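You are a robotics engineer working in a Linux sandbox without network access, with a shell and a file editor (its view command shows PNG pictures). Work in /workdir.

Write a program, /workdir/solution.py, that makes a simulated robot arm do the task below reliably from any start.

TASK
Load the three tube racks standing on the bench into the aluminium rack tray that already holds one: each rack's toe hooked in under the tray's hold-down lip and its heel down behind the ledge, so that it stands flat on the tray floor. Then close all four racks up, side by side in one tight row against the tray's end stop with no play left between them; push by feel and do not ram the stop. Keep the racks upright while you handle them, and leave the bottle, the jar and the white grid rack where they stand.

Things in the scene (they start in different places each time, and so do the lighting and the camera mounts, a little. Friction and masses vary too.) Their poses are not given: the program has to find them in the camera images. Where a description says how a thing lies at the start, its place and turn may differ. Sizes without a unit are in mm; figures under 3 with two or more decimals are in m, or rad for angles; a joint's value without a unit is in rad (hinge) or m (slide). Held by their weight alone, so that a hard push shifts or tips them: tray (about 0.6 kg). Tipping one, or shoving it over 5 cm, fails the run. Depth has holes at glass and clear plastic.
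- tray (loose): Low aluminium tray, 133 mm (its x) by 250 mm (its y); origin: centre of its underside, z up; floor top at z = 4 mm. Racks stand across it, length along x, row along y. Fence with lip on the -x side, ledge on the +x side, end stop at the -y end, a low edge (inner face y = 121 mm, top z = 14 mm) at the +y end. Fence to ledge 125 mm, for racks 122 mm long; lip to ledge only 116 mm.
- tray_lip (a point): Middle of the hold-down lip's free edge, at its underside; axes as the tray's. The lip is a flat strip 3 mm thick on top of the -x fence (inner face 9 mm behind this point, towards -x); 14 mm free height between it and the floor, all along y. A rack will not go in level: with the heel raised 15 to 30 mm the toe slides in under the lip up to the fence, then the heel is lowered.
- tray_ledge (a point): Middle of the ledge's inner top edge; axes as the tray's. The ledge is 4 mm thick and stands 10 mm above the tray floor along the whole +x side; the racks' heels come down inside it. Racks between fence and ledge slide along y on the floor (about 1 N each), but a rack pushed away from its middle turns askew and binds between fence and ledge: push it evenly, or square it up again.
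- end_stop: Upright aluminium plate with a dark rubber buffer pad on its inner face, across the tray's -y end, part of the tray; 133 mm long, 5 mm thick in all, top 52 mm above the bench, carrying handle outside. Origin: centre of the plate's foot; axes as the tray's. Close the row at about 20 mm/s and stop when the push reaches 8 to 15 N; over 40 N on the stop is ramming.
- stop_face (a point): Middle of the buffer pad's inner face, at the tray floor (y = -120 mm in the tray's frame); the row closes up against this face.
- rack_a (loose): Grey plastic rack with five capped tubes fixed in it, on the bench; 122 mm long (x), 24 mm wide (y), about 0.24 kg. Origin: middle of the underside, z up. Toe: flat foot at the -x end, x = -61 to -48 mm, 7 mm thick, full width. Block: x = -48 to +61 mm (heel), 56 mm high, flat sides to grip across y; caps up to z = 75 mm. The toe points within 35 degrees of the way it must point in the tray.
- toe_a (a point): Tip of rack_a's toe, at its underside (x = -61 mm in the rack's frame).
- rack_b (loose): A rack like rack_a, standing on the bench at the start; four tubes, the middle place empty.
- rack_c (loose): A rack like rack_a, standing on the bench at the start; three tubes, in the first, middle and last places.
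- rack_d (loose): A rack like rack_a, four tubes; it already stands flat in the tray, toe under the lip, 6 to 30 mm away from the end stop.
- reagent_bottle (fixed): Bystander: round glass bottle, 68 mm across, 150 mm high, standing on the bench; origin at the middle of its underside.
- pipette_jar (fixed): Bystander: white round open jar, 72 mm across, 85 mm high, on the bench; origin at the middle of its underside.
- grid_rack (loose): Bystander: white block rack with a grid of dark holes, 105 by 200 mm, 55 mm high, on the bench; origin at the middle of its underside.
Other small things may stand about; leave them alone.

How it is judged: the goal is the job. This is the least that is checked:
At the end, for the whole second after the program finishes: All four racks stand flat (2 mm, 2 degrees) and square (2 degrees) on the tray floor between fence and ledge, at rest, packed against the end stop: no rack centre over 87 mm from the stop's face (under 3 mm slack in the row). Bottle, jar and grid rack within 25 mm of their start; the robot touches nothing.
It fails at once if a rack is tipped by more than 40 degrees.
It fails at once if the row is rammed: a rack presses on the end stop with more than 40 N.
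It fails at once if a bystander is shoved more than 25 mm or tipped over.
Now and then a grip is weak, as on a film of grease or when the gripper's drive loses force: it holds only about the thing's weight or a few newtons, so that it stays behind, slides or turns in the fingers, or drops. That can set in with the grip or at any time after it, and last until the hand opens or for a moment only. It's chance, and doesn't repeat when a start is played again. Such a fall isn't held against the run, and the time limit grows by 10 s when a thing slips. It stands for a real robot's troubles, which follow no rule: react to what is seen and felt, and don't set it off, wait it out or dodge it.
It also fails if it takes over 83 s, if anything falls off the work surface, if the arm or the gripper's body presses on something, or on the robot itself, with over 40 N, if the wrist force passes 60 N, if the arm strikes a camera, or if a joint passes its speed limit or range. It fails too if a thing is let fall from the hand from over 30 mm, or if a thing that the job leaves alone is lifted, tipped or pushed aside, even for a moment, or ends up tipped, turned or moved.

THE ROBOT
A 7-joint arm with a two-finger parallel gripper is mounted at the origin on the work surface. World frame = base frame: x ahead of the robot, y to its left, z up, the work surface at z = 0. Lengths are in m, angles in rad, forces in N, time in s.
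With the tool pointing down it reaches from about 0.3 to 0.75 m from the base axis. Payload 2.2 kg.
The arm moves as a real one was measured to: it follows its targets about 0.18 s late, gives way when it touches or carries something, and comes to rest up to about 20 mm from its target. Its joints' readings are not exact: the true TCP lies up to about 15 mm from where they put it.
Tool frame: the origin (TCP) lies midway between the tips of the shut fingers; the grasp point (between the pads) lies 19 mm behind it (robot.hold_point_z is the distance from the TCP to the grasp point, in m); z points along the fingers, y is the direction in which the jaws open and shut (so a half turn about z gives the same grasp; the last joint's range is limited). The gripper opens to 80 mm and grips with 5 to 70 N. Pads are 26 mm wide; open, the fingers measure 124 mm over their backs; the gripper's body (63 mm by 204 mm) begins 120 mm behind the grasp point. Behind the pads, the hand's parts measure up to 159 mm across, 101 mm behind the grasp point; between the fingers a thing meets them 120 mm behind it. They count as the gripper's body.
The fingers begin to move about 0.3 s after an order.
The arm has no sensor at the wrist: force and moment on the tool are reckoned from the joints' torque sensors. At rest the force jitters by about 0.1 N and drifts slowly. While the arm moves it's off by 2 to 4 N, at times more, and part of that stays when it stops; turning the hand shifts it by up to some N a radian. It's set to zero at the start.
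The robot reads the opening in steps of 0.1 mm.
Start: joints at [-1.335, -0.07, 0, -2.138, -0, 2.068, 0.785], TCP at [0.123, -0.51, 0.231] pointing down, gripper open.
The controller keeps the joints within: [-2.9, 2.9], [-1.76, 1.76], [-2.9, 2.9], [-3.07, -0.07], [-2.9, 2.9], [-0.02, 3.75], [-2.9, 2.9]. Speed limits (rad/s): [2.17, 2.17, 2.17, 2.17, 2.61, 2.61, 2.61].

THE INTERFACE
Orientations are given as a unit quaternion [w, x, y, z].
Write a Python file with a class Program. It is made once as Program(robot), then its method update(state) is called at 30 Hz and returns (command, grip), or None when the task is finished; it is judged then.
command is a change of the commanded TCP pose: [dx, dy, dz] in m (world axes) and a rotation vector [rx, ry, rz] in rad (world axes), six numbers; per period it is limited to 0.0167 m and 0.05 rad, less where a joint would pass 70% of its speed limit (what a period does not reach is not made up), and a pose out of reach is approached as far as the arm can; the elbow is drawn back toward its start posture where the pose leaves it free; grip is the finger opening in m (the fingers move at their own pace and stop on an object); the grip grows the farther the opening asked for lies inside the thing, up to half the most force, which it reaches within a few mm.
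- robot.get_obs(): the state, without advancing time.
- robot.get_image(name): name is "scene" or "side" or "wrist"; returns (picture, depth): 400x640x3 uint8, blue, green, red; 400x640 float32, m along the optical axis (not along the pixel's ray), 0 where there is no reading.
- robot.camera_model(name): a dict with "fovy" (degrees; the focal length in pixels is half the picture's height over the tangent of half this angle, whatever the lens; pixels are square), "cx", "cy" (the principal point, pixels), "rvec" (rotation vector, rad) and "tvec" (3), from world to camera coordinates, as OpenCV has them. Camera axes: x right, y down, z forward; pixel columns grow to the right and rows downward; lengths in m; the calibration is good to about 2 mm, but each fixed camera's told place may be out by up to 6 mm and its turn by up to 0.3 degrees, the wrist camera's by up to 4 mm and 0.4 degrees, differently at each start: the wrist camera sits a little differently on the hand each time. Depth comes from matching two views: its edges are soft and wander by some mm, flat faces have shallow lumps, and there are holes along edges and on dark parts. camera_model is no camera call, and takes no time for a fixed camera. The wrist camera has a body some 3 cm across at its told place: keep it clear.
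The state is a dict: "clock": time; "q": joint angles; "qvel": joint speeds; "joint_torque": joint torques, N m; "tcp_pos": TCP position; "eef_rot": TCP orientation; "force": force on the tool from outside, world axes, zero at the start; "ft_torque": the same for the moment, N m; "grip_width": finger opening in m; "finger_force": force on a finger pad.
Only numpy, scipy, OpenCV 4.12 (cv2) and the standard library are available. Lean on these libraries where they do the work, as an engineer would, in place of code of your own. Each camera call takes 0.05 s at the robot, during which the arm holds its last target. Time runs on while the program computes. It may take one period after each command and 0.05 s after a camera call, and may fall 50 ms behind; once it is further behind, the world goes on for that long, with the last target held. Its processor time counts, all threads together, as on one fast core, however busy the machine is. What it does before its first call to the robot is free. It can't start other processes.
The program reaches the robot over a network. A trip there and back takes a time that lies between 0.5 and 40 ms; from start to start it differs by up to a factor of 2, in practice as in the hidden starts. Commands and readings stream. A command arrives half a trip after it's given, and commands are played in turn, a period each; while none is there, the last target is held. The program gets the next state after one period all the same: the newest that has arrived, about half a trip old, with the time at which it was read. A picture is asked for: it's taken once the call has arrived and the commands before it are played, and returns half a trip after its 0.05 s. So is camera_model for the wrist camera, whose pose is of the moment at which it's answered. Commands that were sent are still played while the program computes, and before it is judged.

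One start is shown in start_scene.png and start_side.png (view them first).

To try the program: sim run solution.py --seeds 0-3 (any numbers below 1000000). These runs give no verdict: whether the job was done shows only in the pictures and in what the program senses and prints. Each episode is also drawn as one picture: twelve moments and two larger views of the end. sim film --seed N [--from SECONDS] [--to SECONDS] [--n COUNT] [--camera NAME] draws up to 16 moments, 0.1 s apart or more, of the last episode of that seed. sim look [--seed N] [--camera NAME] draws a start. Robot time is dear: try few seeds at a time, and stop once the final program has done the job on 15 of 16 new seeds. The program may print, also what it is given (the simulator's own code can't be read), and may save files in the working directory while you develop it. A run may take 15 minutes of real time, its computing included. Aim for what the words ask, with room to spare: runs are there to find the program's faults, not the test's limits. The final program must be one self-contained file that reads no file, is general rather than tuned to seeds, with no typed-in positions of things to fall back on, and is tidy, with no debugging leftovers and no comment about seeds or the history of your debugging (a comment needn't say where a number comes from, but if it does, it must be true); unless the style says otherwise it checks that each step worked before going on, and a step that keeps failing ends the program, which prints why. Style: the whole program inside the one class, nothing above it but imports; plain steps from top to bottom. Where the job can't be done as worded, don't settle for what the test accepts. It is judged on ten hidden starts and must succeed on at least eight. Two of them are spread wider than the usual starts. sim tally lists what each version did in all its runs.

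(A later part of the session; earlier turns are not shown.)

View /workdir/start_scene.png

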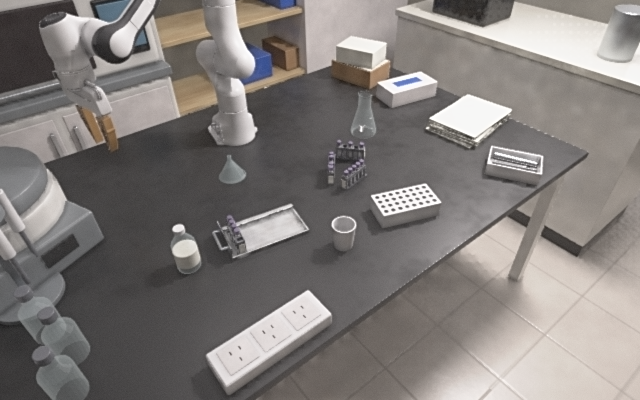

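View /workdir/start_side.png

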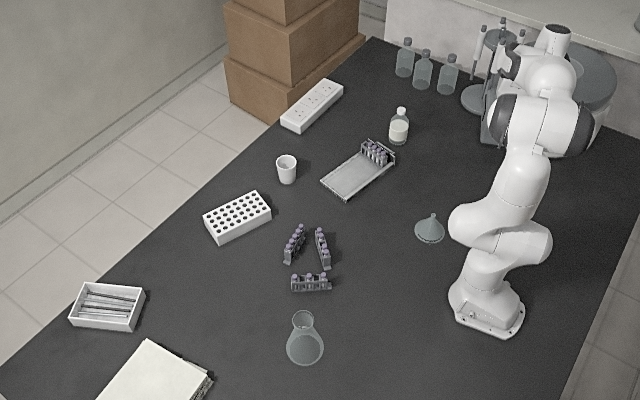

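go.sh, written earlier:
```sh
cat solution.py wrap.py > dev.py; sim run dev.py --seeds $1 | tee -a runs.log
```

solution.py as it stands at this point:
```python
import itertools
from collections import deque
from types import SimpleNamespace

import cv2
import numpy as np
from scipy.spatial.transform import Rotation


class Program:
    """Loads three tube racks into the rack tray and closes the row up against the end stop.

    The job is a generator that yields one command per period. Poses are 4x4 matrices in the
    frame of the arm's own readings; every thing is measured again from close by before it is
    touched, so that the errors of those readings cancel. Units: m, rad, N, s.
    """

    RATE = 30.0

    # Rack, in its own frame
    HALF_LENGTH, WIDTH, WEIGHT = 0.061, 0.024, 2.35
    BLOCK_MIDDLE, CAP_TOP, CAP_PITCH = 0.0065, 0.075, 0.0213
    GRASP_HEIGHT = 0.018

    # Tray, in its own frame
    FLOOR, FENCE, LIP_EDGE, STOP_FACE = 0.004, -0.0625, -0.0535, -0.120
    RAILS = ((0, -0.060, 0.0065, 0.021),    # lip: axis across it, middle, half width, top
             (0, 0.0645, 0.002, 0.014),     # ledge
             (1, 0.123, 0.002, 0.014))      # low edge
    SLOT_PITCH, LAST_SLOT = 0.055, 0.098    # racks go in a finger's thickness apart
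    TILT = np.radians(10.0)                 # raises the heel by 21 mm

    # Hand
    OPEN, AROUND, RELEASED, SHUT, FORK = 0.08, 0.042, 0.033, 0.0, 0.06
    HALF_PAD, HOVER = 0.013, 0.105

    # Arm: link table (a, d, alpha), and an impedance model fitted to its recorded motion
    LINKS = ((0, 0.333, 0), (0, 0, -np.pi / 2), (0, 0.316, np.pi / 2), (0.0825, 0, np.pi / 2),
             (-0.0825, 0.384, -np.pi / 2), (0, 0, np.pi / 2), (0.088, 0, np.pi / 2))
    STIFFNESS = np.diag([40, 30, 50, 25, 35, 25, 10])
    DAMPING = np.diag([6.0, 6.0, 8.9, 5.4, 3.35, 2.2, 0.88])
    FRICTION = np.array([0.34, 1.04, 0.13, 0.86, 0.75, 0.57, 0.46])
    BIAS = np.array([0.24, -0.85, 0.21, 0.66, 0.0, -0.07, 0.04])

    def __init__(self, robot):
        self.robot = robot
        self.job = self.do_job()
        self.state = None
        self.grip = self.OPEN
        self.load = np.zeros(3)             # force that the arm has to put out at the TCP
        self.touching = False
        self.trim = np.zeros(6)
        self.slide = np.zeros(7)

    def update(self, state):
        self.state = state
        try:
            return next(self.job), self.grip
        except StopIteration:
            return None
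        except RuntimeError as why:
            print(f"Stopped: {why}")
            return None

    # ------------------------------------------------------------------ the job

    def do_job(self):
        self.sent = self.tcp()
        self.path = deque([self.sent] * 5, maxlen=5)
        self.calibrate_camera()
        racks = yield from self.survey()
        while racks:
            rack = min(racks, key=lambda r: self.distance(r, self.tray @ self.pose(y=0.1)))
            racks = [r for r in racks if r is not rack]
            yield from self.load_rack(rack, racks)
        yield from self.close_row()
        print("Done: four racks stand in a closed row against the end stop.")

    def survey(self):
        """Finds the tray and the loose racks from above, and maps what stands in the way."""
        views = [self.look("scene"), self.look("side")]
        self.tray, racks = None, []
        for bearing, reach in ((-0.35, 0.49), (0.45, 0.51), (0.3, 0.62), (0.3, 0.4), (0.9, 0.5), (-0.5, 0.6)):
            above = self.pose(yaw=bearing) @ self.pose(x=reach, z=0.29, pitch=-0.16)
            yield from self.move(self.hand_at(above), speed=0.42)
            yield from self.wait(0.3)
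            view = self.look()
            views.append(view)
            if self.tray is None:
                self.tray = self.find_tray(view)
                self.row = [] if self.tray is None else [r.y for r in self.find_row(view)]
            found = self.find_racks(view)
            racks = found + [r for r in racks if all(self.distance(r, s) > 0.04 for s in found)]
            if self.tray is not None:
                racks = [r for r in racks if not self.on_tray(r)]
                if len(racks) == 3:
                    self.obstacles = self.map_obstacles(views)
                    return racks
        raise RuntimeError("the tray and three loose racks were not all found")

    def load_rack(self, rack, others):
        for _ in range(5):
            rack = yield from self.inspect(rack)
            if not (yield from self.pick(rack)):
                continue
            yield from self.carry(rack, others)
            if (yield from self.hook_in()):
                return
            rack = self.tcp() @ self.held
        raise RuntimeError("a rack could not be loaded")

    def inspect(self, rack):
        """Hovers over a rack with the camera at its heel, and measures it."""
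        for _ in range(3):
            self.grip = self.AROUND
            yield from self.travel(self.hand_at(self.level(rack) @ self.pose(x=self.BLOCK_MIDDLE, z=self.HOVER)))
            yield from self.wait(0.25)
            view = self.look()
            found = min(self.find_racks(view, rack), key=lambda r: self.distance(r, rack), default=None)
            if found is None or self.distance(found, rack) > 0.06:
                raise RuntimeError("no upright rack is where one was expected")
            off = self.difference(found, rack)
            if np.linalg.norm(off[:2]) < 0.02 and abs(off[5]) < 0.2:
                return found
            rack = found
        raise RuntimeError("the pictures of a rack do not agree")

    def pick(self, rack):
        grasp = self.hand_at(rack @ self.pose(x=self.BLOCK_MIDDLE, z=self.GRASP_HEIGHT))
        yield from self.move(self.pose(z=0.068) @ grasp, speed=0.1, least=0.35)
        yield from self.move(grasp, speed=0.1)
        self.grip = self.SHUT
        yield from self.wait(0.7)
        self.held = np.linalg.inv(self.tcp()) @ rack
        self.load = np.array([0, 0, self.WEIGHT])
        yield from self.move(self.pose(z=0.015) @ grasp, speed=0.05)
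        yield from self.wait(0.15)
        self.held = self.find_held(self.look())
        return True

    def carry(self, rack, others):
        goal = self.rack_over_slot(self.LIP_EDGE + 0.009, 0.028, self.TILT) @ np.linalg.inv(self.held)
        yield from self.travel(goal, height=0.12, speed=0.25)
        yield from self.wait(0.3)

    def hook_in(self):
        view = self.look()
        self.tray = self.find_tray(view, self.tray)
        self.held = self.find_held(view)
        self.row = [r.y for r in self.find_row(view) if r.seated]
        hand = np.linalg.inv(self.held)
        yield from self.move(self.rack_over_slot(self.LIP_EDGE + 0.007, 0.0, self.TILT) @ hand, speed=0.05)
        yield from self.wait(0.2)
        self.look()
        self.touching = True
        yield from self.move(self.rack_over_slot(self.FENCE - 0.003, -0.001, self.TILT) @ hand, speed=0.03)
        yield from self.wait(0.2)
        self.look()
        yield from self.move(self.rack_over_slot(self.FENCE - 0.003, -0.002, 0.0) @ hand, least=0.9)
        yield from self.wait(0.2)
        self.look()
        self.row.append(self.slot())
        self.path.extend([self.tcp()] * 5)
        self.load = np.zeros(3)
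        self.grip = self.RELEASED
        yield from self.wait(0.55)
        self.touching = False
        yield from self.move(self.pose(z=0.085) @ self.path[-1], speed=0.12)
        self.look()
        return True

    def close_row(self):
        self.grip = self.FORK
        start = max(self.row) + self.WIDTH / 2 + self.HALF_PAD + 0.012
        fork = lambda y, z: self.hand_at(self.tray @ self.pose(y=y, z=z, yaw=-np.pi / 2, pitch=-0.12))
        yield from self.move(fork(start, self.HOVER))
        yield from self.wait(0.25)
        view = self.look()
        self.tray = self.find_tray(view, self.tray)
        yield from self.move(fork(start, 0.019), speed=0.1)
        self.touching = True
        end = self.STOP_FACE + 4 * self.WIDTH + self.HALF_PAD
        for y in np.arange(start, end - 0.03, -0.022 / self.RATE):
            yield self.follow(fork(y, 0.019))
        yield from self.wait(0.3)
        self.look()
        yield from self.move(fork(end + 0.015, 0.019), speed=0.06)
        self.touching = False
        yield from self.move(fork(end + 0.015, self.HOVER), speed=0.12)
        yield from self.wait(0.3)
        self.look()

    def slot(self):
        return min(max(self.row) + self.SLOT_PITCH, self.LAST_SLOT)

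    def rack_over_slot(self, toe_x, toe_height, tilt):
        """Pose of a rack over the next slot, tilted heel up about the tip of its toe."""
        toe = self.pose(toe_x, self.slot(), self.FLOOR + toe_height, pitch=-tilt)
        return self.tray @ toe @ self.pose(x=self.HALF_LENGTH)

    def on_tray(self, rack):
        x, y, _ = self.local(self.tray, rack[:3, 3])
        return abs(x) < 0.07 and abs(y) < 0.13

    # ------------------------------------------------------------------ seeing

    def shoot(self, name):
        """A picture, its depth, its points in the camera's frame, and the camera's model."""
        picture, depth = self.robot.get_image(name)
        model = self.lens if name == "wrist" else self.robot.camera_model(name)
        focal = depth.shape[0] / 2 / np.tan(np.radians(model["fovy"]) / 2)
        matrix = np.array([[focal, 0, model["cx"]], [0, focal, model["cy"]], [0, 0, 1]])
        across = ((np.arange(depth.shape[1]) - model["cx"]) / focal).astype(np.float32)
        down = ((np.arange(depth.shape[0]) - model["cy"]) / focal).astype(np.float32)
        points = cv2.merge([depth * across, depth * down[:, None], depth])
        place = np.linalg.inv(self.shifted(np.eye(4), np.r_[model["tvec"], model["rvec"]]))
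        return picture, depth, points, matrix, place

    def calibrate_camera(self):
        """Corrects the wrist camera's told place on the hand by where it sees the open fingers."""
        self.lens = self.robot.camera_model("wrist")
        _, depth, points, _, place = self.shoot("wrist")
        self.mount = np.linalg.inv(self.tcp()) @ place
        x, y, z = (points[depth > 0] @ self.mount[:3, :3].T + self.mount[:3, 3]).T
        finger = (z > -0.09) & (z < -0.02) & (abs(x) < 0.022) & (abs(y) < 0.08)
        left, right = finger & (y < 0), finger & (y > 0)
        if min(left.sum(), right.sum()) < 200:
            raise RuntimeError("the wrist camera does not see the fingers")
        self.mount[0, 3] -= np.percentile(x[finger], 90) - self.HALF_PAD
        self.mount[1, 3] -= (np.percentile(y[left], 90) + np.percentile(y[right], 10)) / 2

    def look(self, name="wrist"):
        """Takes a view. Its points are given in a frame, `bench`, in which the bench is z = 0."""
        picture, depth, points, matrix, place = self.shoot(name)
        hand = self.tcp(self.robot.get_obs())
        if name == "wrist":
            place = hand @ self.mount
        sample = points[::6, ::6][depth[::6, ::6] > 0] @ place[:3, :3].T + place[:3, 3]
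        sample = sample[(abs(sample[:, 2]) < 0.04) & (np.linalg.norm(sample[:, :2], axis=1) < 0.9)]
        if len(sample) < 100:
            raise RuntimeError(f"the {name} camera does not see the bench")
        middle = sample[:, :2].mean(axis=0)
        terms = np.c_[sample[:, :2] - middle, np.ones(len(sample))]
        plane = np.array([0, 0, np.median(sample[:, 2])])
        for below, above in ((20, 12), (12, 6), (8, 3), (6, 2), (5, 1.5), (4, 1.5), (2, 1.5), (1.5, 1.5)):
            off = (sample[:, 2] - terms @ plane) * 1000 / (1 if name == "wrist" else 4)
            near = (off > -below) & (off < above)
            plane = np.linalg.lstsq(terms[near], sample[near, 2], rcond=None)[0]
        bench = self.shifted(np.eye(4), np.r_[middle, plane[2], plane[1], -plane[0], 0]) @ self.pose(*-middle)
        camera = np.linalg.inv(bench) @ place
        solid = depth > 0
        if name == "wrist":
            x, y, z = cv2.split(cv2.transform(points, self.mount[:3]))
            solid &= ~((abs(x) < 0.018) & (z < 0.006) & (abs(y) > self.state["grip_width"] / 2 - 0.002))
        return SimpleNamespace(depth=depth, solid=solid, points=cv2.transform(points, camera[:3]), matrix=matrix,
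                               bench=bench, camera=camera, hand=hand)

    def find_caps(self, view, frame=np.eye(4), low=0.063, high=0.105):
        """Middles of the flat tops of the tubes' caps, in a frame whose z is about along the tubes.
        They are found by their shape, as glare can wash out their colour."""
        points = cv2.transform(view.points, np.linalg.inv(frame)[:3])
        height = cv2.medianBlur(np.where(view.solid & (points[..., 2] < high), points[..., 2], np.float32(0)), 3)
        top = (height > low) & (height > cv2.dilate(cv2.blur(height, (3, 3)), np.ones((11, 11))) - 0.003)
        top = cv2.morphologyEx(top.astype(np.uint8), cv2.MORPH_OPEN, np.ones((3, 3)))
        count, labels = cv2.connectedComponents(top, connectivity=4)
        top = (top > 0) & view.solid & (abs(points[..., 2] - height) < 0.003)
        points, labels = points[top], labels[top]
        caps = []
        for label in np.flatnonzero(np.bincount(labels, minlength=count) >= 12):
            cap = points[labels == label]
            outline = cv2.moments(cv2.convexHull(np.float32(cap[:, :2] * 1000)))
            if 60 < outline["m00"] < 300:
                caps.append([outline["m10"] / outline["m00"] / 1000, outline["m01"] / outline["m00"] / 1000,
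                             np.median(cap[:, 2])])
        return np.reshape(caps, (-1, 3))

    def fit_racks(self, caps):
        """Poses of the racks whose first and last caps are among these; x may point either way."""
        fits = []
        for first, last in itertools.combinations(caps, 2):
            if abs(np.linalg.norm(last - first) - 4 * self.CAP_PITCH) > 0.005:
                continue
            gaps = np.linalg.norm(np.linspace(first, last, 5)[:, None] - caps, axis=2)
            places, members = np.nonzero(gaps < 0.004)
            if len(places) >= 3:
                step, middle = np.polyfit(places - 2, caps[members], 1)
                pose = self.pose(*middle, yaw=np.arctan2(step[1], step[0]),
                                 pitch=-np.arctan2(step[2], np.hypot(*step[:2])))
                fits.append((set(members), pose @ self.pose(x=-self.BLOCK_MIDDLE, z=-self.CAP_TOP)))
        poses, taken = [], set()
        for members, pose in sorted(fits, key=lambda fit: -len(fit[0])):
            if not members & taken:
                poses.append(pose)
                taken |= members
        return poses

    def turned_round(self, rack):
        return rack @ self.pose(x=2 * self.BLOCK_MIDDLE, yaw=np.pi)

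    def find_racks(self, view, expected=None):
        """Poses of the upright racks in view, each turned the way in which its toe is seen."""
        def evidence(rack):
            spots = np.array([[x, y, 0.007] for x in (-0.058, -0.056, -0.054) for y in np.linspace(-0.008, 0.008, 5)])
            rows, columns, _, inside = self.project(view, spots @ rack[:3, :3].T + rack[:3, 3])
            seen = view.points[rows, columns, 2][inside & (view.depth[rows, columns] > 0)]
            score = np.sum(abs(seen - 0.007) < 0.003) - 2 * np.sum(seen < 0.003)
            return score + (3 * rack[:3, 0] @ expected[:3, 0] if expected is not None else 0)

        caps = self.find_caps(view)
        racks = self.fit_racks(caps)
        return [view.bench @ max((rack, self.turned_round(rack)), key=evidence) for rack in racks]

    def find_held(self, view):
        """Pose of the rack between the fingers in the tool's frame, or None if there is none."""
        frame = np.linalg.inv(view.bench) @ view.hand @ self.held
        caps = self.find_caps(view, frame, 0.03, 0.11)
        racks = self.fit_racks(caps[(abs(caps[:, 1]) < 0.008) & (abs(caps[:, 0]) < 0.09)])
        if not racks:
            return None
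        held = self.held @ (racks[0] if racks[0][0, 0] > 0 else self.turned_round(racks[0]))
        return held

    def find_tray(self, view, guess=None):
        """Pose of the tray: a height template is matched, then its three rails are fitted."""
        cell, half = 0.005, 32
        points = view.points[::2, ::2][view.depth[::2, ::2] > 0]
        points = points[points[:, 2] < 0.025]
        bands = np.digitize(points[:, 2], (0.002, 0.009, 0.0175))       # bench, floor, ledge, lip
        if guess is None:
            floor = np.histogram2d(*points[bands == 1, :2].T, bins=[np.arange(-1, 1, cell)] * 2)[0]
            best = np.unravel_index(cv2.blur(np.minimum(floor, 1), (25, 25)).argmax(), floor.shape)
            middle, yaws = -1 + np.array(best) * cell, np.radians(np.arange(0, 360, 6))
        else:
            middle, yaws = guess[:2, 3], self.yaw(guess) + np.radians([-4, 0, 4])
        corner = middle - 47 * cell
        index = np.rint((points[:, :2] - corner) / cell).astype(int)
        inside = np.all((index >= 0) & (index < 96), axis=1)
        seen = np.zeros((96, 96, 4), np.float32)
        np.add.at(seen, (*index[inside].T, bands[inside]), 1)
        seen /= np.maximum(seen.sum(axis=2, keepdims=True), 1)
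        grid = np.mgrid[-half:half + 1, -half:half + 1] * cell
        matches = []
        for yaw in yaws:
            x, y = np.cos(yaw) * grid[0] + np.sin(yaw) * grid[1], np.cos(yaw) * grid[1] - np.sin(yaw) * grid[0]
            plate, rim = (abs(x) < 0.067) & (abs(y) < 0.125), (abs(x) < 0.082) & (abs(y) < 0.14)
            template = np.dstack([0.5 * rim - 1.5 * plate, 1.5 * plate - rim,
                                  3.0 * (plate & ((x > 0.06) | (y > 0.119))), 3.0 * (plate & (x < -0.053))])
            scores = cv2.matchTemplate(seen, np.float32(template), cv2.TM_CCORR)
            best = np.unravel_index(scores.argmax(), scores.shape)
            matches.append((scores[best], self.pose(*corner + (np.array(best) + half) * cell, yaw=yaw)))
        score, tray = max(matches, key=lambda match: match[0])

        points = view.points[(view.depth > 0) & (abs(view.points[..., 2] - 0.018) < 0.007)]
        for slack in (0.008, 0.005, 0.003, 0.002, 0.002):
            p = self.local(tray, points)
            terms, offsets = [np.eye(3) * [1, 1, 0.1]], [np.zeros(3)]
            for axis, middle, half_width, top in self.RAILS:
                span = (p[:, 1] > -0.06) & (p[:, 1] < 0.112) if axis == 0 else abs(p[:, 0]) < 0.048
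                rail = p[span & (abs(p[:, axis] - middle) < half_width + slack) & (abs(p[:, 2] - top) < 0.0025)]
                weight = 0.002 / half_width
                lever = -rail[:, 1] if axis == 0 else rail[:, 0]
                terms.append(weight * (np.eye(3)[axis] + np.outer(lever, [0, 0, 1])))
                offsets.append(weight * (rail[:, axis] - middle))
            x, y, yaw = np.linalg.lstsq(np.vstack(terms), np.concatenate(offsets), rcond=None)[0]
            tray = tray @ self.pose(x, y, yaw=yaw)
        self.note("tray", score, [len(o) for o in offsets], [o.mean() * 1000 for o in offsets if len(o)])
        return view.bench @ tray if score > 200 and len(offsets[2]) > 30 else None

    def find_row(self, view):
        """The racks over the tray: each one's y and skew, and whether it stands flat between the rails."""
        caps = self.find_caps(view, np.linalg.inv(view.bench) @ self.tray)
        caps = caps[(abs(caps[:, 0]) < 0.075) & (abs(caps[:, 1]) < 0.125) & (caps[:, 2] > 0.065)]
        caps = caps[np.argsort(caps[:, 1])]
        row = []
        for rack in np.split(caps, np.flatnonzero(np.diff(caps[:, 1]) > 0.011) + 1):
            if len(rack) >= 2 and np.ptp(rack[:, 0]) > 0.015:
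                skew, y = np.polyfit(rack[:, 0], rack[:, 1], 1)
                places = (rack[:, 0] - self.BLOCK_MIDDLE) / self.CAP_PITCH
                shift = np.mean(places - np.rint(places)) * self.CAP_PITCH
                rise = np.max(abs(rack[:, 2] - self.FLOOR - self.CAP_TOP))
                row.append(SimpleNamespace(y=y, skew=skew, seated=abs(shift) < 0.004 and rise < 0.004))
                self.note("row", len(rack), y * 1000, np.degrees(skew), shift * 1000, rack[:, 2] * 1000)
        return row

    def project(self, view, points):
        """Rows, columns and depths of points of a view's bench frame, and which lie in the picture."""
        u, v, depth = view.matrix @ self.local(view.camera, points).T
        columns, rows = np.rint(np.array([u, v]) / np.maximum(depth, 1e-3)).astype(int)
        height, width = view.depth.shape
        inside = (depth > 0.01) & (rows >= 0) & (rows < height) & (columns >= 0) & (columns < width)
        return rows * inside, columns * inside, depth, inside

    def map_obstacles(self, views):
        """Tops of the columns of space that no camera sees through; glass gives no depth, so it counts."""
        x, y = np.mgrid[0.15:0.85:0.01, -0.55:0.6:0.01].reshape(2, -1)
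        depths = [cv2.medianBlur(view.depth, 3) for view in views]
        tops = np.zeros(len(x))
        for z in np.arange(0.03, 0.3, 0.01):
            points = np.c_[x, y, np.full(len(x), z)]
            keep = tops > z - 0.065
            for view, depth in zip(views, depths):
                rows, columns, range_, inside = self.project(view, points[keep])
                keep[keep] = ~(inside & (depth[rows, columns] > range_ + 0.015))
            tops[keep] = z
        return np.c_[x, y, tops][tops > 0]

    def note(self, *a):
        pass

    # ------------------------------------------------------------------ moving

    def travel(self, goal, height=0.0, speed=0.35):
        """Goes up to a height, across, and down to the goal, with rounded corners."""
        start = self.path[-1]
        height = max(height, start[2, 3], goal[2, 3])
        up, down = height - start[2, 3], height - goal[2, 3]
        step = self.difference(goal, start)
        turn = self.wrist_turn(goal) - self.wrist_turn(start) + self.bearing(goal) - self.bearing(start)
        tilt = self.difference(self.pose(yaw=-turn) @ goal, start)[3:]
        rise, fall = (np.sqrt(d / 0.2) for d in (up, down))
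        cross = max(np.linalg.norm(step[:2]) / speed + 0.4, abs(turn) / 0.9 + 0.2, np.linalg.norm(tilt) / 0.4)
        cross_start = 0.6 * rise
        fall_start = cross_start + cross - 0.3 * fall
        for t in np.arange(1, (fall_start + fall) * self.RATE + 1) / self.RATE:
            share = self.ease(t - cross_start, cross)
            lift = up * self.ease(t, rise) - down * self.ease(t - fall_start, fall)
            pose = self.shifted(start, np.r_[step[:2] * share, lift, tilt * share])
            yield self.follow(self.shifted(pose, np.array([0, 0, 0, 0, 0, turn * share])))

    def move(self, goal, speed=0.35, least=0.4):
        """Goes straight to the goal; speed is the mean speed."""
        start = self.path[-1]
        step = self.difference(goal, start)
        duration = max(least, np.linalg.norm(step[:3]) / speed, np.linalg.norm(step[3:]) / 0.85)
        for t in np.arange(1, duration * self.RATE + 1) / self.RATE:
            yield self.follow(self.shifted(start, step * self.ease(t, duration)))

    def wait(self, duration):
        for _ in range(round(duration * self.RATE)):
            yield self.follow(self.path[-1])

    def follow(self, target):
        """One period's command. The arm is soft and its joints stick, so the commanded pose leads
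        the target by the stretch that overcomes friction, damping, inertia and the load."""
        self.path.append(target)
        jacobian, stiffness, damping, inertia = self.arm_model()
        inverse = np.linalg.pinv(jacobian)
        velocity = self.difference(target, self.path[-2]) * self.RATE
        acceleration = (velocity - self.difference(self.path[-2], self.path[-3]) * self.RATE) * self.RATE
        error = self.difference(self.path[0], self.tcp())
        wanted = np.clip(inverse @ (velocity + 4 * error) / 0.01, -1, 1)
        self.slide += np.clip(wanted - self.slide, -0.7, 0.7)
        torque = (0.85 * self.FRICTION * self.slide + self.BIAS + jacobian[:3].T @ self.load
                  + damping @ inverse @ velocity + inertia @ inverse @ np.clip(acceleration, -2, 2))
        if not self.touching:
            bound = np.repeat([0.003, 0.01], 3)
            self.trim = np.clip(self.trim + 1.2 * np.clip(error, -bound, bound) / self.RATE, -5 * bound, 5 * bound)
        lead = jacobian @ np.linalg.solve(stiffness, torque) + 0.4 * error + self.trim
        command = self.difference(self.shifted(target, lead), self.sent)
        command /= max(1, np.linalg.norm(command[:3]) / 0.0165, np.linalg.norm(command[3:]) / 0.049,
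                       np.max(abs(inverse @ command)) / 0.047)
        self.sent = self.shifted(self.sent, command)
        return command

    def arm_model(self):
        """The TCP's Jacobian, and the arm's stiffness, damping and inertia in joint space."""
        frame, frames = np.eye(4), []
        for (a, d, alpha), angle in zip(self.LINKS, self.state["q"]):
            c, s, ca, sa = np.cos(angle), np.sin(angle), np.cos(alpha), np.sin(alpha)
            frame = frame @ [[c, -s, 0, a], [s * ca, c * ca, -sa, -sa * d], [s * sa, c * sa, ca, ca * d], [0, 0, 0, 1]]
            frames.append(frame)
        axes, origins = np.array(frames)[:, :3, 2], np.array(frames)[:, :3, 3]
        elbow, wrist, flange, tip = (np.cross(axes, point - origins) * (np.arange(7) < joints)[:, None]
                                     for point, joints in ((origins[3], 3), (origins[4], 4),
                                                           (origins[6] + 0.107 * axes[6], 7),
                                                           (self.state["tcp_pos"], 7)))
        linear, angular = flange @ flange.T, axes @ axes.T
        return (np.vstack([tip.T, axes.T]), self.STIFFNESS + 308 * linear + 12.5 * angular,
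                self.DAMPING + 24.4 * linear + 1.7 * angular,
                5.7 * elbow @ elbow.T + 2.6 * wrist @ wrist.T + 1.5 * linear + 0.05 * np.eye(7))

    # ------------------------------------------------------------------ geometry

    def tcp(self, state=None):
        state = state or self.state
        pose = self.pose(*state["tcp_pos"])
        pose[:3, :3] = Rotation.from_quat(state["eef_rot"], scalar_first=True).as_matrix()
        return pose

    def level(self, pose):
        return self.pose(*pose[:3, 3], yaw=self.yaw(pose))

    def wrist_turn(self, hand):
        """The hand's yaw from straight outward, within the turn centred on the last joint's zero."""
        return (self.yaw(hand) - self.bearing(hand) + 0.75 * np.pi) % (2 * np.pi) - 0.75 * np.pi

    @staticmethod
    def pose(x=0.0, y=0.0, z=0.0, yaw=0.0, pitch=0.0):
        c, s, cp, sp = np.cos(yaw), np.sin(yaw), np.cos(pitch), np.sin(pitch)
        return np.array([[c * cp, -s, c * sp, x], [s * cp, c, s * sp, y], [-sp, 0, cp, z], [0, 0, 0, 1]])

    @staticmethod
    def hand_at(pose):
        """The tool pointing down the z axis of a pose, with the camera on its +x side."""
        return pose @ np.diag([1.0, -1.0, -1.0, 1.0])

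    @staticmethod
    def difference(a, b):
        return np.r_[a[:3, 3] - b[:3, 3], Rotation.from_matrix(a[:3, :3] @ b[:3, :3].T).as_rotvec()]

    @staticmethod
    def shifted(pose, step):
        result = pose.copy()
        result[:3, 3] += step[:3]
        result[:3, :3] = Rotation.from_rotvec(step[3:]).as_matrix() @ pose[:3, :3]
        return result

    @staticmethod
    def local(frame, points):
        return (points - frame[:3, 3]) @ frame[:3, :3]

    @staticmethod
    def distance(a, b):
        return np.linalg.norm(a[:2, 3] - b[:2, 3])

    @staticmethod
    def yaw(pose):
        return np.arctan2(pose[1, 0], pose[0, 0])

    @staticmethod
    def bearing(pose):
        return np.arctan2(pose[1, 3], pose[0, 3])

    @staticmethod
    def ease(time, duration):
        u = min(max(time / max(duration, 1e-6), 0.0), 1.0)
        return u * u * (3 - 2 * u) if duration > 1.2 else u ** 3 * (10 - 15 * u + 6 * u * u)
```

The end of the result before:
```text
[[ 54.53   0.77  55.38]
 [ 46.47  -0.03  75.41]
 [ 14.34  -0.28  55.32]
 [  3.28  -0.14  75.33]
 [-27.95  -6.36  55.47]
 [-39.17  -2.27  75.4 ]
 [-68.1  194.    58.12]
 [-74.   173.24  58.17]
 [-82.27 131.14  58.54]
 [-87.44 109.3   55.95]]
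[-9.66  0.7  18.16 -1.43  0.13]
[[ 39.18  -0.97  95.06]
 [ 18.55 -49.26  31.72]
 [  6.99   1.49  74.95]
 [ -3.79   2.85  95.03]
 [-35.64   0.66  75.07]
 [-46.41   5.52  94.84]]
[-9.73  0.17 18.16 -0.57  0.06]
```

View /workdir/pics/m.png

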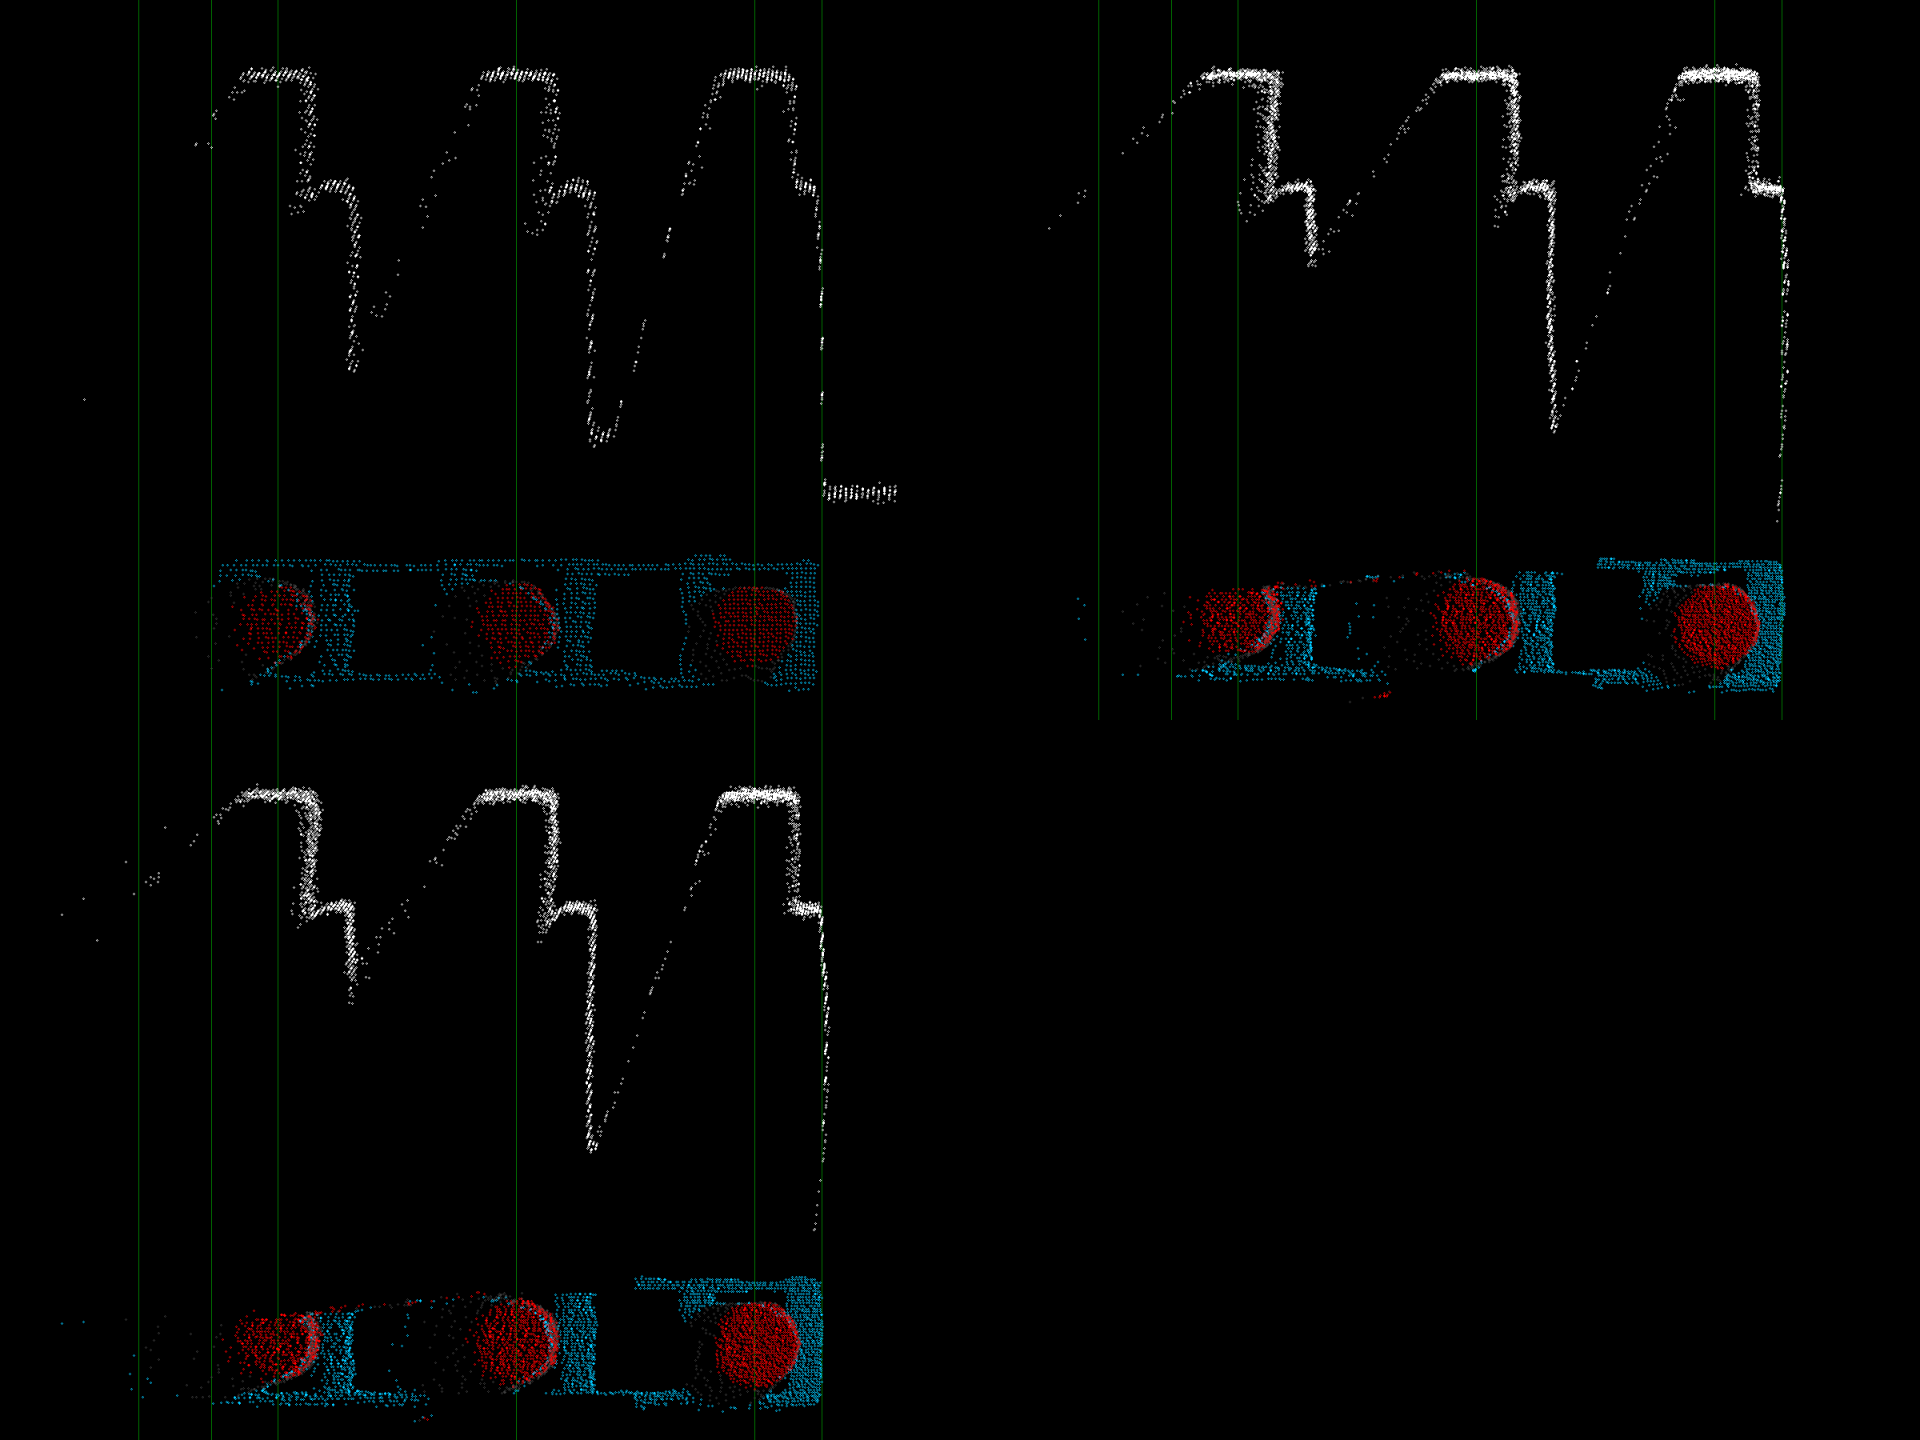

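```bash
cd /workdir; python3 - <<'E'
s=open('solution.py').read()
a=s.index("    def do_job("); b=s.index("    # ------------------------------------------------------------------ seeing")
s=s[:a]+'''    def do_job(self):
        self.sent = self.tcp()
        self.path = deque([self.sent] * 5, maxlen=5)
        self.calibrate_camera()
        yield from self.survey()
        while self.waiting:
            self.waiting.sort(key=lambda rack: self.distance(rack, self.tray @ self.pose(y=0.1)))
            yield from self.load_rack(self.waiting.pop(0))
        yield from self.close_row()
        print("Done: four racks stand in a closed row against the end stop.")

    def survey(self):
        """Scans the arm's reach for the tray and the loose racks, and maps what stands in the way."""
        views = [self.look("scene"), self.look("side")]
        self.tray, self.row, self.waiting = None, [], []
        for bearing, reach in ((-0.35, 0.49), (0.45, 0.51), (0.3, 0.62), (0.3, 0.4), (0.9, 0.5), (-0.5, 0.6)):
            view = yield from self.look_down(self.pose(yaw=bearing) @ self.pose(x=reach))
            views.append(view)
            if not self.row:
                self.tray = self.find_tray(view)
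                self.row = [] if self.tray is None else [rack.y for rack in self.find_row(view)]
            found = self.find_racks(view)
            self.waiting = found + [r for r in self.waiting if all(self.distance(r, s) > 0.04 for s in found)]
            if self.row:
                self.waiting = [rack for rack in self.waiting if not self.on_tray(rack)]
                if len(self.waiting) == 3:
                    self.obstacles = self.map_obstacles(views)
                    return
        raise RuntimeError("the tray, its rack and three loose racks were not all found")

    def look_down(self, place):
        above = self.pose(*place[:2, 3], 0.29, yaw=self.bearing(place), pitch=-0.16)
        yield from self.glide(self.hand_at(above), speed=0.36)
        yield from self.wait(0.25)
        return self.look()

    def load_rack(self, rack):
        """Takes one rack into the next slot, starting again from wherever a mishap leaves it."""
        for _ in range(5):
            rack = yield from self.inspect(rack)
            if (yield from self.pick(rack)) and (yield from self.carry()):
                yield from self.hook_in()
            rack = self.tcp() @ self.held
            yield from self.let_go()
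            if self.on_tray(rack):
                view = self.look()
                self.remeasure_tray(view)
                placed = [r.y for r in self.find_row(view) if r.seated and abs(r.y - self.slot()) < 0.012]
                if placed:
                    self.row.append(placed[0])
                    return
            print("The rack is not in its slot: taking it again.")
        raise RuntimeError("a rack could not be loaded in five tries")

    def inspect(self, rack):
        """Hovers over a rack, with the camera at its heel, and measures it."""
        for _ in range(4):
            hover = self.within_wrist_range(self.hand_at(self.level(rack) @ self.pose(x=self.BLOCK_MIDDLE)))
            hover[2, 3] = min(hover[2, 3], 0.02) + self.HOVER
            self.grip = self.OPEN
            yield from self.travel(hover)
            yield from self.wait(0.2)
            found = self.nearest_loose_rack(self.look(), rack, 0.07)
            if found is None:
                found = self.nearest_loose_rack((yield from self.look_down(rack)), rack, 0.3)
                if found is None:
                    raise RuntimeError("a rack is lost or no longer stands upright")
            elif self.distance(found, rack) < 0.025 and found[:3, 0] @ rack[:3, 0] > 0.95:
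                return found
            rack = found
        raise RuntimeError("the pictures of a rack do not agree")

    def pick(self, rack):
        """Grips a rack's block and lifts it a little; tells whether it came along.
        Where the wrist cannot turn far enough, the closing jaws turn the rack the rest of the way."""
        square = self.hand_at(rack @ self.pose(x=self.BLOCK_MIDDLE, z=self.GRASP_HEIGHT))
        grasp = self.within_wrist_range(square)
        self.held = np.linalg.inv(square) @ rack
        self.grip = self.AROUND + 0.03 * abs(self.difference(grasp, square)[5])
        yield from self.move(self.pose(z=0.07) @ grasp, speed=0.06)
        yield from self.until(lambda: self.state["grip_width"] < self.grip + 0.002, 0.8)
        if not (yield from self.move(grasp, speed=0.09, guard=0.012)):
            print("The fingers met something on the way down.")
            return False
        self.grip = self.SHUT
        yield from self.until(self.grips_firmly, 1.0)
        yield from self.wait(0.1)
        if not self.grips_firmly():
            print("The grip is weak or empty.")
            return False
        self.load = np.array([0, 0, self.WEIGHT])
        if self.on_tray(rack):
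            x, y, z = self.local(self.tray, (rack @ self.pose(x=-self.HALF_LENGTH))[:3, 3])
            for toe_x in (x, max(x, self.LIP_EDGE + 0.008)):        # heel up, then out from under the lip
                yield from self.move(self.hand_for(toe_x, y, z - self.FLOOR + 0.001, self.TILT), least=0.7)
        rest = self.path[-1]
        yield from self.move(self.pose(z=0.014) @ rest, speed=0.03)
        yield from self.wait(0.1)
        if self.check_hold(self.look()):
            return True
        print("The rack slipped as it was lifted.")
        yield from self.move(rest, speed=0.03)
        return False

    def carry(self):
        """Brings the held rack over its slot, heel up; tells whether it is still in the hand."""
        goal = self.hand_for(self.LIP_EDGE + 0.010, self.slot(), 0.03, self.TILT)
        for command in self.travel(goal, carrying=True):
            yield command
            if self.state["grip_width"] < 0.01:
                print("The rack was dropped.")
                return False
        yield from self.wait(0.25)
        return True

    def hook_in(self):
        """Toe down in front of the lip, in under it up to the fence, then heel down behind the ledge.
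        The last two targets lie a few mm inside floor and fence, so the soft arm presses on them lightly."""
        for toe_x, toe_height, tilt, duration in ((self.LIP_EDGE + 0.007, 0.002, self.TILT, 0.7),
                                                  (self.FENCE - 0.003, -0.001, self.TILT, 0.8),
                                                  (self.FENCE - 0.003, -0.002, 0.0, 1.0)):
            view = self.look()
            self.remeasure_tray(view)
            if not self.check_hold(view):
                print("The rack has moved in the fingers.")
            self.touching = toe_height < 0
            arrived = yield from self.move(self.hand_for(toe_x, self.slot(), toe_height, tilt),
                                           least=duration, guard=0.014)
            if not arrived:
                print("The rack met something on its way in.")
                return
            yield from self.wait(0.2)

    def let_go(self):
        """Eases off, opens the fingers a little and draws them up and off the rack."""
        self.touching, self.load = True, np.zeros(3)
        self.path.extend([self.tcp()] * 5)
        self.grip = max(self.grip, self.RELEASED)
        yield from self.until(lambda: self.state["grip_width"] > self.RELEASED - 0.002, 1.2)
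        self.touching = False
        yield from self.move(self.pose(z=max(0.115 - self.path[-1][2, 3], 0.02)) @ self.path[-1], speed=0.11)
        yield from self.wait(0.1)

    def close_row(self):
        """Pushes the row home with the sides of both fingertips, low down and well apart."""
        side = -1 if self.wrist_turn(self.tray @ self.pose(y=0.12, yaw=-np.pi / 2)) > self.WRIST[0] + 0.1 else 1

        def fork(y, z):
            return self.hand_at(self.tray @ self.pose(y=y, z=z, yaw=side * np.pi / 2, pitch=side * 0.1))

        reach = self.WIDTH / 2 + self.HALF_PAD
        home = self.STOP_FACE + self.WIDTH * (np.arange(4) + 0.5)
        last = max(self.row)
        for _ in range(3):
            self.grip = self.FORK
            y = last + reach + 0.014
            yield from self.travel(fork(y, self.HOVER))
            yield from self.wait(0.2)
            self.remeasure_tray(self.look())
            if not (yield from self.move(fork(y, self.PUSH_HEIGHT), speed=0.1, guard=0.012)):
                raise RuntimeError("the fingers cannot get down behind the row")

            self.touching, forces = True, []
            while y > home[-1] + reach - 0.04:
                y -= self.PUSH_SPEED / self.RATE
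                yield self.follow(fork(y, self.PUSH_HEIGHT))
                forces.append(self.state["force"] @ self.tray[:3, 1])
                push = np.mean(forces[-3:]) - np.mean(forces[:15])
                beyond = home[-1] + reach - self.local(self.tray, self.state["tcp_pos"])[1]
                if push > self.PUSH_FORCE or beyond > 0.005:        # beyond home, it is the tray that slides
                    break
            self.note("push", push, beyond * 1000, y * 1000)
            y = home[-1] + reach - beyond + 0.012
            yield from self.move(fork(y, self.PUSH_HEIGHT), speed=0.05)
            self.touching = False
            yield from self.move(fork(y, self.HOVER), speed=0.12)
            if side > 0:
                yield from self.travel(fork(home[0], self.HOVER + 0.03))
            yield from self.wait(0.2)

            view = self.look()
            self.remeasure_tray(view)
            row = self.find_row(view)
            if len(row) != 4 or not all(rack.seated for rack in row):
                raise RuntimeError("after the push, four racks are not seen standing flat in the tray")
            last = row[-1].y
            if last < home[-1] + 0.002 and all(abs(rack.skew) < 0.03 for rack in row):
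                return
            print("The row is not tight and square yet: pushing again.")
        raise RuntimeError("the row does not close")

    def slot(self):
        return min(max(self.row) + self.SLOT_PITCH, self.LAST_SLOT)

    def hand_for(self, toe_x, y, toe_height, tilt):
        """The tool's pose that holds the rack across the tray, tilted heel up about the tip of its toe."""
        toe = self.tray @ self.pose(toe_x, y, self.FLOOR + toe_height, pitch=-tilt)
        return toe @ self.pose(x=self.HALF_LENGTH) @ np.linalg.inv(self.held)

    def on_tray(self, rack):
        x, y, _ = self.local(self.tray, rack[:3, 3])
        return abs(x) < 0.07 and abs(y) < 0.13

    def grips_firmly(self):
        return self.state["finger_force"] > 25 and abs(self.state["grip_width"] - self.WIDTH) < 0.004

    def check_hold(self, view):
        """Measures anew how the rack sits in the hand; tells whether it has stayed put."""
        held = self.find_held(view)
        if held is None:
            return False
        moved, self.held = self.difference(held, self.held), held
        return self.grips_firmly() and abs(moved[2]) < 0.005 and abs(moved[4]) < 0.05

    def remeasure_tray(self, view):
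        tray = self.find_tray(view, self.tray)
        if tray is not None:
            self.tray = tray

    def nearest_loose_rack(self, view, expected, within):
        racks = [rack for rack in self.find_racks(view, expected)
                 if self.distance(rack, expected) < within
                 and all(self.distance(rack, other) > 0.03 for other in self.waiting)
                 and not (self.on_tray(rack) and self.local(self.tray, rack[:3, 3])[1] < max(self.row) + 0.015)]
        return min(racks, key=lambda rack: self.distance(rack, expected), default=None)

'''+s[b:]
a=s.index("        caps = self.find_caps(view, frame, 0.03"); b=s.index("    def find_tray")
s=s[:a]+'''        caps = self.find_caps(view, frame, 0.02, 0.12)
        racks = self.fit_racks(caps[(abs(caps[:, 1]) < 0.008) & (abs(caps[:, 0]) < 0.09)])
        if not racks:
            return None
        rack = max(racks, key=lambda pose: pose[2, 3])       # the ribs between the tubes lie lower
        rack = rack if rack[0, 0] > 0 else self.turned_round(rack)
        return self.held @ self.pose(x=rack[0, 3], z=rack[2, 3], pitch=-np.arcsin(rack[2, 0]))

'''+s[b:]
s=s.replace('''            solid &= ~((abs(x) < 0.018) & (z < 0.006) & (abs(y) > self.state["grip_width"] / 2 - 0.002))
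''','''            outward = abs(y) - self.state["grip_width"] / 2
            solid &= ~((abs(x) < 0.018) & (z < 0.006) & (outward > -0.002) & (outward < 0.007 - 0.36 * z))
''')
a=s.index("    def travel("); b=s.index("    def follow(")
s=s[:a]+'''    def travel(self, goal, carrying=False):
        """Goes to the goal high enough to clear whatever stands near the way."""
        start = self.path[-1]
        way = np.linspace(start[:2, 3], goal[:2, 3], 25)
        near = np.linalg.norm(self.obstacles[:, None, :2] - way, axis=2).min(axis=1) < (0.09 if carrying else 0.06)
        top = np.max(self.obstacles[near, 2], initial=self.CAP_TOP)
        if carrying:
            yield from self.glide(goal, speed=0.25, height=top + 0.06)
        else:
            yield from self.glide(goal, speed=0.33, height=top + 0.025)

    def glide(self, goal, speed, height=0.0):
        """Goes up to a height, across, and down to the goal, with rounded corners."""
        start = self.path[-1]
        height = max(height, start[2, 3], goal[2, 3])
        up, down = height - start[2, 3], height - goal[2, 3]
        step = self.difference(goal, start)
        turn = self.wrist_turn(goal) - self.wrist_turn(start) + self.bearing(goal) - self.bearing(start)
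        tilt = self.difference(self.pose(yaw=-turn) @ goal, start)[3:]
        rise, fall = (np.sqrt(d / 0.16) for d in (up, down))
        cross = max(np.linalg.norm(step[:2]) / speed + 0.35, abs(turn) / 0.9 + 0.2, np.linalg.norm(tilt) / 0.4)
        cross_start = 0.65 * rise
        fall_start = cross_start + cross - (0.25 * fall if goal[2, 3] < 0.1 else min(cross, max(0.25, down / 0.3)))
        for t in np.arange(1, max(fall_start + fall, cross_start + cross) * self.RATE + 1) / self.RATE:
            share = self.ease(t - cross_start, cross)
            lift = up * self.ease(t, rise) - down * self.ease(t - fall_start, fall)
            pose = self.shifted(start, np.r_[step[:2] * share, lift, tilt * share])
            yield self.follow(self.shifted(pose, np.array([0, 0, 0, 0, 0, turn * share])))

    def move(self, goal, speed=0.1, least=0.35, guard=np.inf):
        """Goes straight to the goal at a mean speed. Tells whether it arrived: it gives up once
        the tool is held back by more than `guard`, which takes about 0.5 N per mm."""
        start = self.path[-1]
        step = self.difference(goal, start)
        duration = max(least, np.linalg.norm(step[:3]) / speed, np.linalg.norm(step[3:]) / 0.6)
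        for t in np.arange(1, duration * self.RATE + 1) / self.RATE:
            yield self.follow(self.shifted(start, step * self.ease(t, duration)))
            if np.linalg.norm(self.error[:3]) > guard:
                return False
        return True

    def wait(self, duration):
        yield from self.until(lambda: False, duration)

    def until(self, condition, timeout):
        for _ in range(round(timeout * self.RATE)):
            if condition():
                return
            yield self.follow(self.path[-1])

'''+s[b:]
s=s.replace("        error = self.difference(self.path[0], self.tcp())\n","        tcp = self.tcp()\n        self.error = error = (self.difference(self.path[0], tcp) + self.difference(self.path[1], tcp)) / 2\n")
s=s.replace('''    @staticmethod
    def pose(''','''    def within_wrist_range(self, hand):
        turn = self.wrist_turn(hand)
        return self.shifted(hand, np.array([0, 0, 0, 0, 0, np.clip(turn, *self.WRIST) - turn]))

    @staticmethod
    def pose(''')
s=s.replace("    HALF_PAD, HOVER = 0.013, 0.105\n","    HALF_PAD, HOVER = 0.013, 0.11\n    WRIST = (np.pi / 4 - 2.78, np.pi / 4 + 2.78)       # usable range of wrist_turn\n    PUSH_HEIGHT, PUSH_SPEED, PUSH_FORCE = 0.020, 0.021, 10.5\n")
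s=s.replace('''        self.note("tray", score, [len(o) for o in offsets], [o.mean() * 1000 for o in offsets if len(o)])\n''','''        self.note("tray", score, [len(o) for o in offsets])\n''')
open('solution.py','w').write(s)
E
sh go.sh 0
```

```text
seed 0: ran (59.48 s, 0.07 s of it while the program computed)
  peaks (forces smoothed over 0.04 s; joint_speed as a share of its limit): {'wrist_N': 4.8, 'joint_speed': 0.56}
  printed:
    data/run_216537679.pkl
    2.5 tray 964.0999755859375 [3, 714, 232, 85]
    2.5 #3 tray [580.6, -270.1, 11.0, -12.7, 0.8]
    2.5 row 4 -78.6 0.9 0.6 [78.4, 78.3, 78.6, 78.5]
    2.5 #3 row [{'y': -78.6, 'skew': 15.8, 'seated': True}]
    2.5 #3 racks [[498.4, 194.4, 1.6, -89.7, 1.4]]
    4.3 #4 racks [[528.2, 361.3, 8.7, -73.6, 0.8], [661.9, 284.3, 11.5, -14.4, 1.0], [512.9, 206.1, 9.0, -88.8, 0.1]]
    7.5 #5 racks [[512.1, 202.5, 6.6, -89.7, 0.5]]
    10.3 #6 held [-9.2, -0.0, 18.2, 0.0, 0.1] w 22.2 f 35.0
    14.0 tray 494.3999938964844 [3, 516, 488, 529]
    14.0 #7 tray [576.7, -271.0, 8.0, -12.2, 0.8]
    14.0 #7 held [-9.7, -0.0, 18.2, 0.0, 0.2] w 22.2 f 35.0
    14.9 tray 581.0999755859375 [3, 946, 803, 750]
    14.9 #8 tray [576.6, -270.4, 7.9, -12.2, 0.8]
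    14.9 #8 held [-9.8, -0.0, 18.2, 0.0, 0.1] w 22.2 f 35.0
    16.0 tray 620.2999877929688 [3, 1144, 1116, 763]
    16.0 #9 tray [576.5, -269.7, 7.9, -12.2, 0.8]
    16.0 #9 held [-9.4, -0.0, 18.3, 0.0, -0.2] w 22.2 f 35.0
    18.6 tray 725.7000122070312 [3, 627, 580, 390]
    18.6 #10 tray [576.2, -272.3, 7.2, -12.5, 0.8]
    18.6 row 2 -78.6 0.2 0.6 [78.6, 78.7]
    18.6 row 3 -21.9 0.7 -1.1 [78.5, 78.6, 78.8]
    18.6 #10 row [{'y': -78.6, 'skew': 3.4, 'seated': True}, {'y': -21.9, 'skew': 12.5, 'seated': True}]
    21.1 #11 racks [[531.1, 356.7, 4.4, -73.2, 0.6], [665.0, 279.2, 8.0, -15.6, 1.4]]
    23.9 #12 held [-9.7, -0.0, 17.9, -0.0, -0.0] w 22.2 f 35.0
    27.7 tray 393.5 [3, 123, 497, 397]
    27.7 #13 tray [578.4, -269.8, 8.6, -12.4, 0.9]
    27.7 #13 held [-9.9, -0.0, 17.8, -0.0, 0.0] w 22.2 f 35.0
    28.6 tray 398.1000061035156 [3, 235, 874, 555]
    28.6 #14 tray [578.5, -269.7, 8.5, -12.4, 0.9]
    28.6 #14 held [-9.7, -0.0, 17.9, -0.0, 0.0] w 22.2 f 35.0
    29.7 tray 443.5 [3, 144, 936, 645]
    29.7 #15 tray [578.3, -269.2, 8.6, -12.3, 0.9]
    29.7 #15 held [-9.8, -0.0, 17.9, -0.0, -0.2] w 22.2 f 35.0
    32.3 tray 556.7999877929688 [3, 184, 594, 344]
    32.3 #16 tray [578.5, -271.7, 7.7, -12.4, 0.8]
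    32.3 row 4 -79.2 1.2 1.0 [78.7, 78.7, 78.8, 78.6]
    32.3 row 2 -22.0 0.9 -1.3 [78.7, 79.0]
    32.3 row 4 33.4 0.5 -1.4 [78.8, 78.9, 78.7, 78.9]
    32.3 #16 row [{'y': -79.2, 'skew': 21.0, 'seated': True}, {'y': -22.0, 'skew': 16.1, 'seated': True}, {'y': 33.4, 'skew': 9.0, 'seated': True}]
    34.8 #17 racks [[532.8, 362.1, 7.3, -73.3, 0.5]]
    37.6 #18 held [-8.7, -0.0, 18.4, 0.0, 0.0] w 22.2 f 35.0
    41.5 tray 293.8999938964844 [3, 124, 548, 146]
    41.5 #19 tray [580.4, -269.2, 9.1, -12.5, 1.0]
    41.5 #19 held [-8.7, -0.0, 18.4, 0.0, -0.0] w 22.2 f 35.0
    42.5 tray 331.5 [3, 212, 843, 179]
    42.5 #20 tray [580.6, -268.8, 8.9, -12.3, 1.0]
    42.5 #20 held [-8.9, -0.0, 18.4, 0.0, 0.1] w 22.2 f 35.0
    43.5 tray 358.5 [3, 134, 835, 268]
    43.5 #21 tray [580.7, -268.8, 9.0, -11.7, 1.0]
    43.5 #21 held [-8.7, -0.0, 18.4, 0.0, -0.2] w 22.2 f 35.0
    46.1 tray 443.29998779296875 [3, 185, 616, 157]
    46.1 #22 tray [580.8, -271.1, 8.2, -12.2, 0.9]
    46.1 row 4 -79.3 0.0 0.3 [78.5, 78.6, 78.7, 78.5]
    46.1 row 3 -23.2 1.9 -0.3 [78.6, 78.7, 78.9]
    46.1 row 2 33.4 0.9 -1.4 [78.7, 79.0]
    46.1 row 5 89.9 0.6 -1.2 [78.6, 78.9, 78.7, 78.7, 78.6]
    46.1 #22 row [{'y': -79.3, 'skew': 0.3, 'seated': True}, {'y': -23.2, 'skew': 32.3, 'seated': True}, {'y': 33.4, 'skew': 16.5, 'seated': True}, {'y': 89.9, 'skew': 9.6, 'seated': True}]
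    48.4 tray 600.0999755859375 [3, 1589, 282, 292]
    48.4 #23 tray [583.2, -272.0, 10.1, -11.9, 1.3]
    56.7 push 3.5 5.4 -25.1
    58.1 tray 629.0 [3, 1072, 136, 330]
    58.1 #24 tray [577.7, -280.8, 8.7, -12.4, 1.1]
    58.1 row 4 -106.5 0.7 1.2 [78.6, 78.8, 78.7, 78.6]
    58.1 row 3 -82.7 0.9 0.6 [78.6, 78.8, 79.0]
    58.1 row 4 -59.1 0.3 0.9 [79.0, 78.7, 78.7, 78.8]
    58.1 row 5 -35.1 0.3 1.6 [78.7, 78.8, 78.8, 78.8, 78.7]
    58.1 #24 row [{'y': -106.5, 'skew': 12.6, 'seated': True}, {'y': -82.7, 'skew': 16.0, 'seated': True}, {'y': -59.1, 'skew': 6.1, 'seated': True}, {'y': -35.1, 'skew': 5.6, 'seated': True}]
    Done: four racks stand in a closed row against the end stop.
seed 0 drawn, picture: /workdir/pics/film_6_0.png
1 run
```

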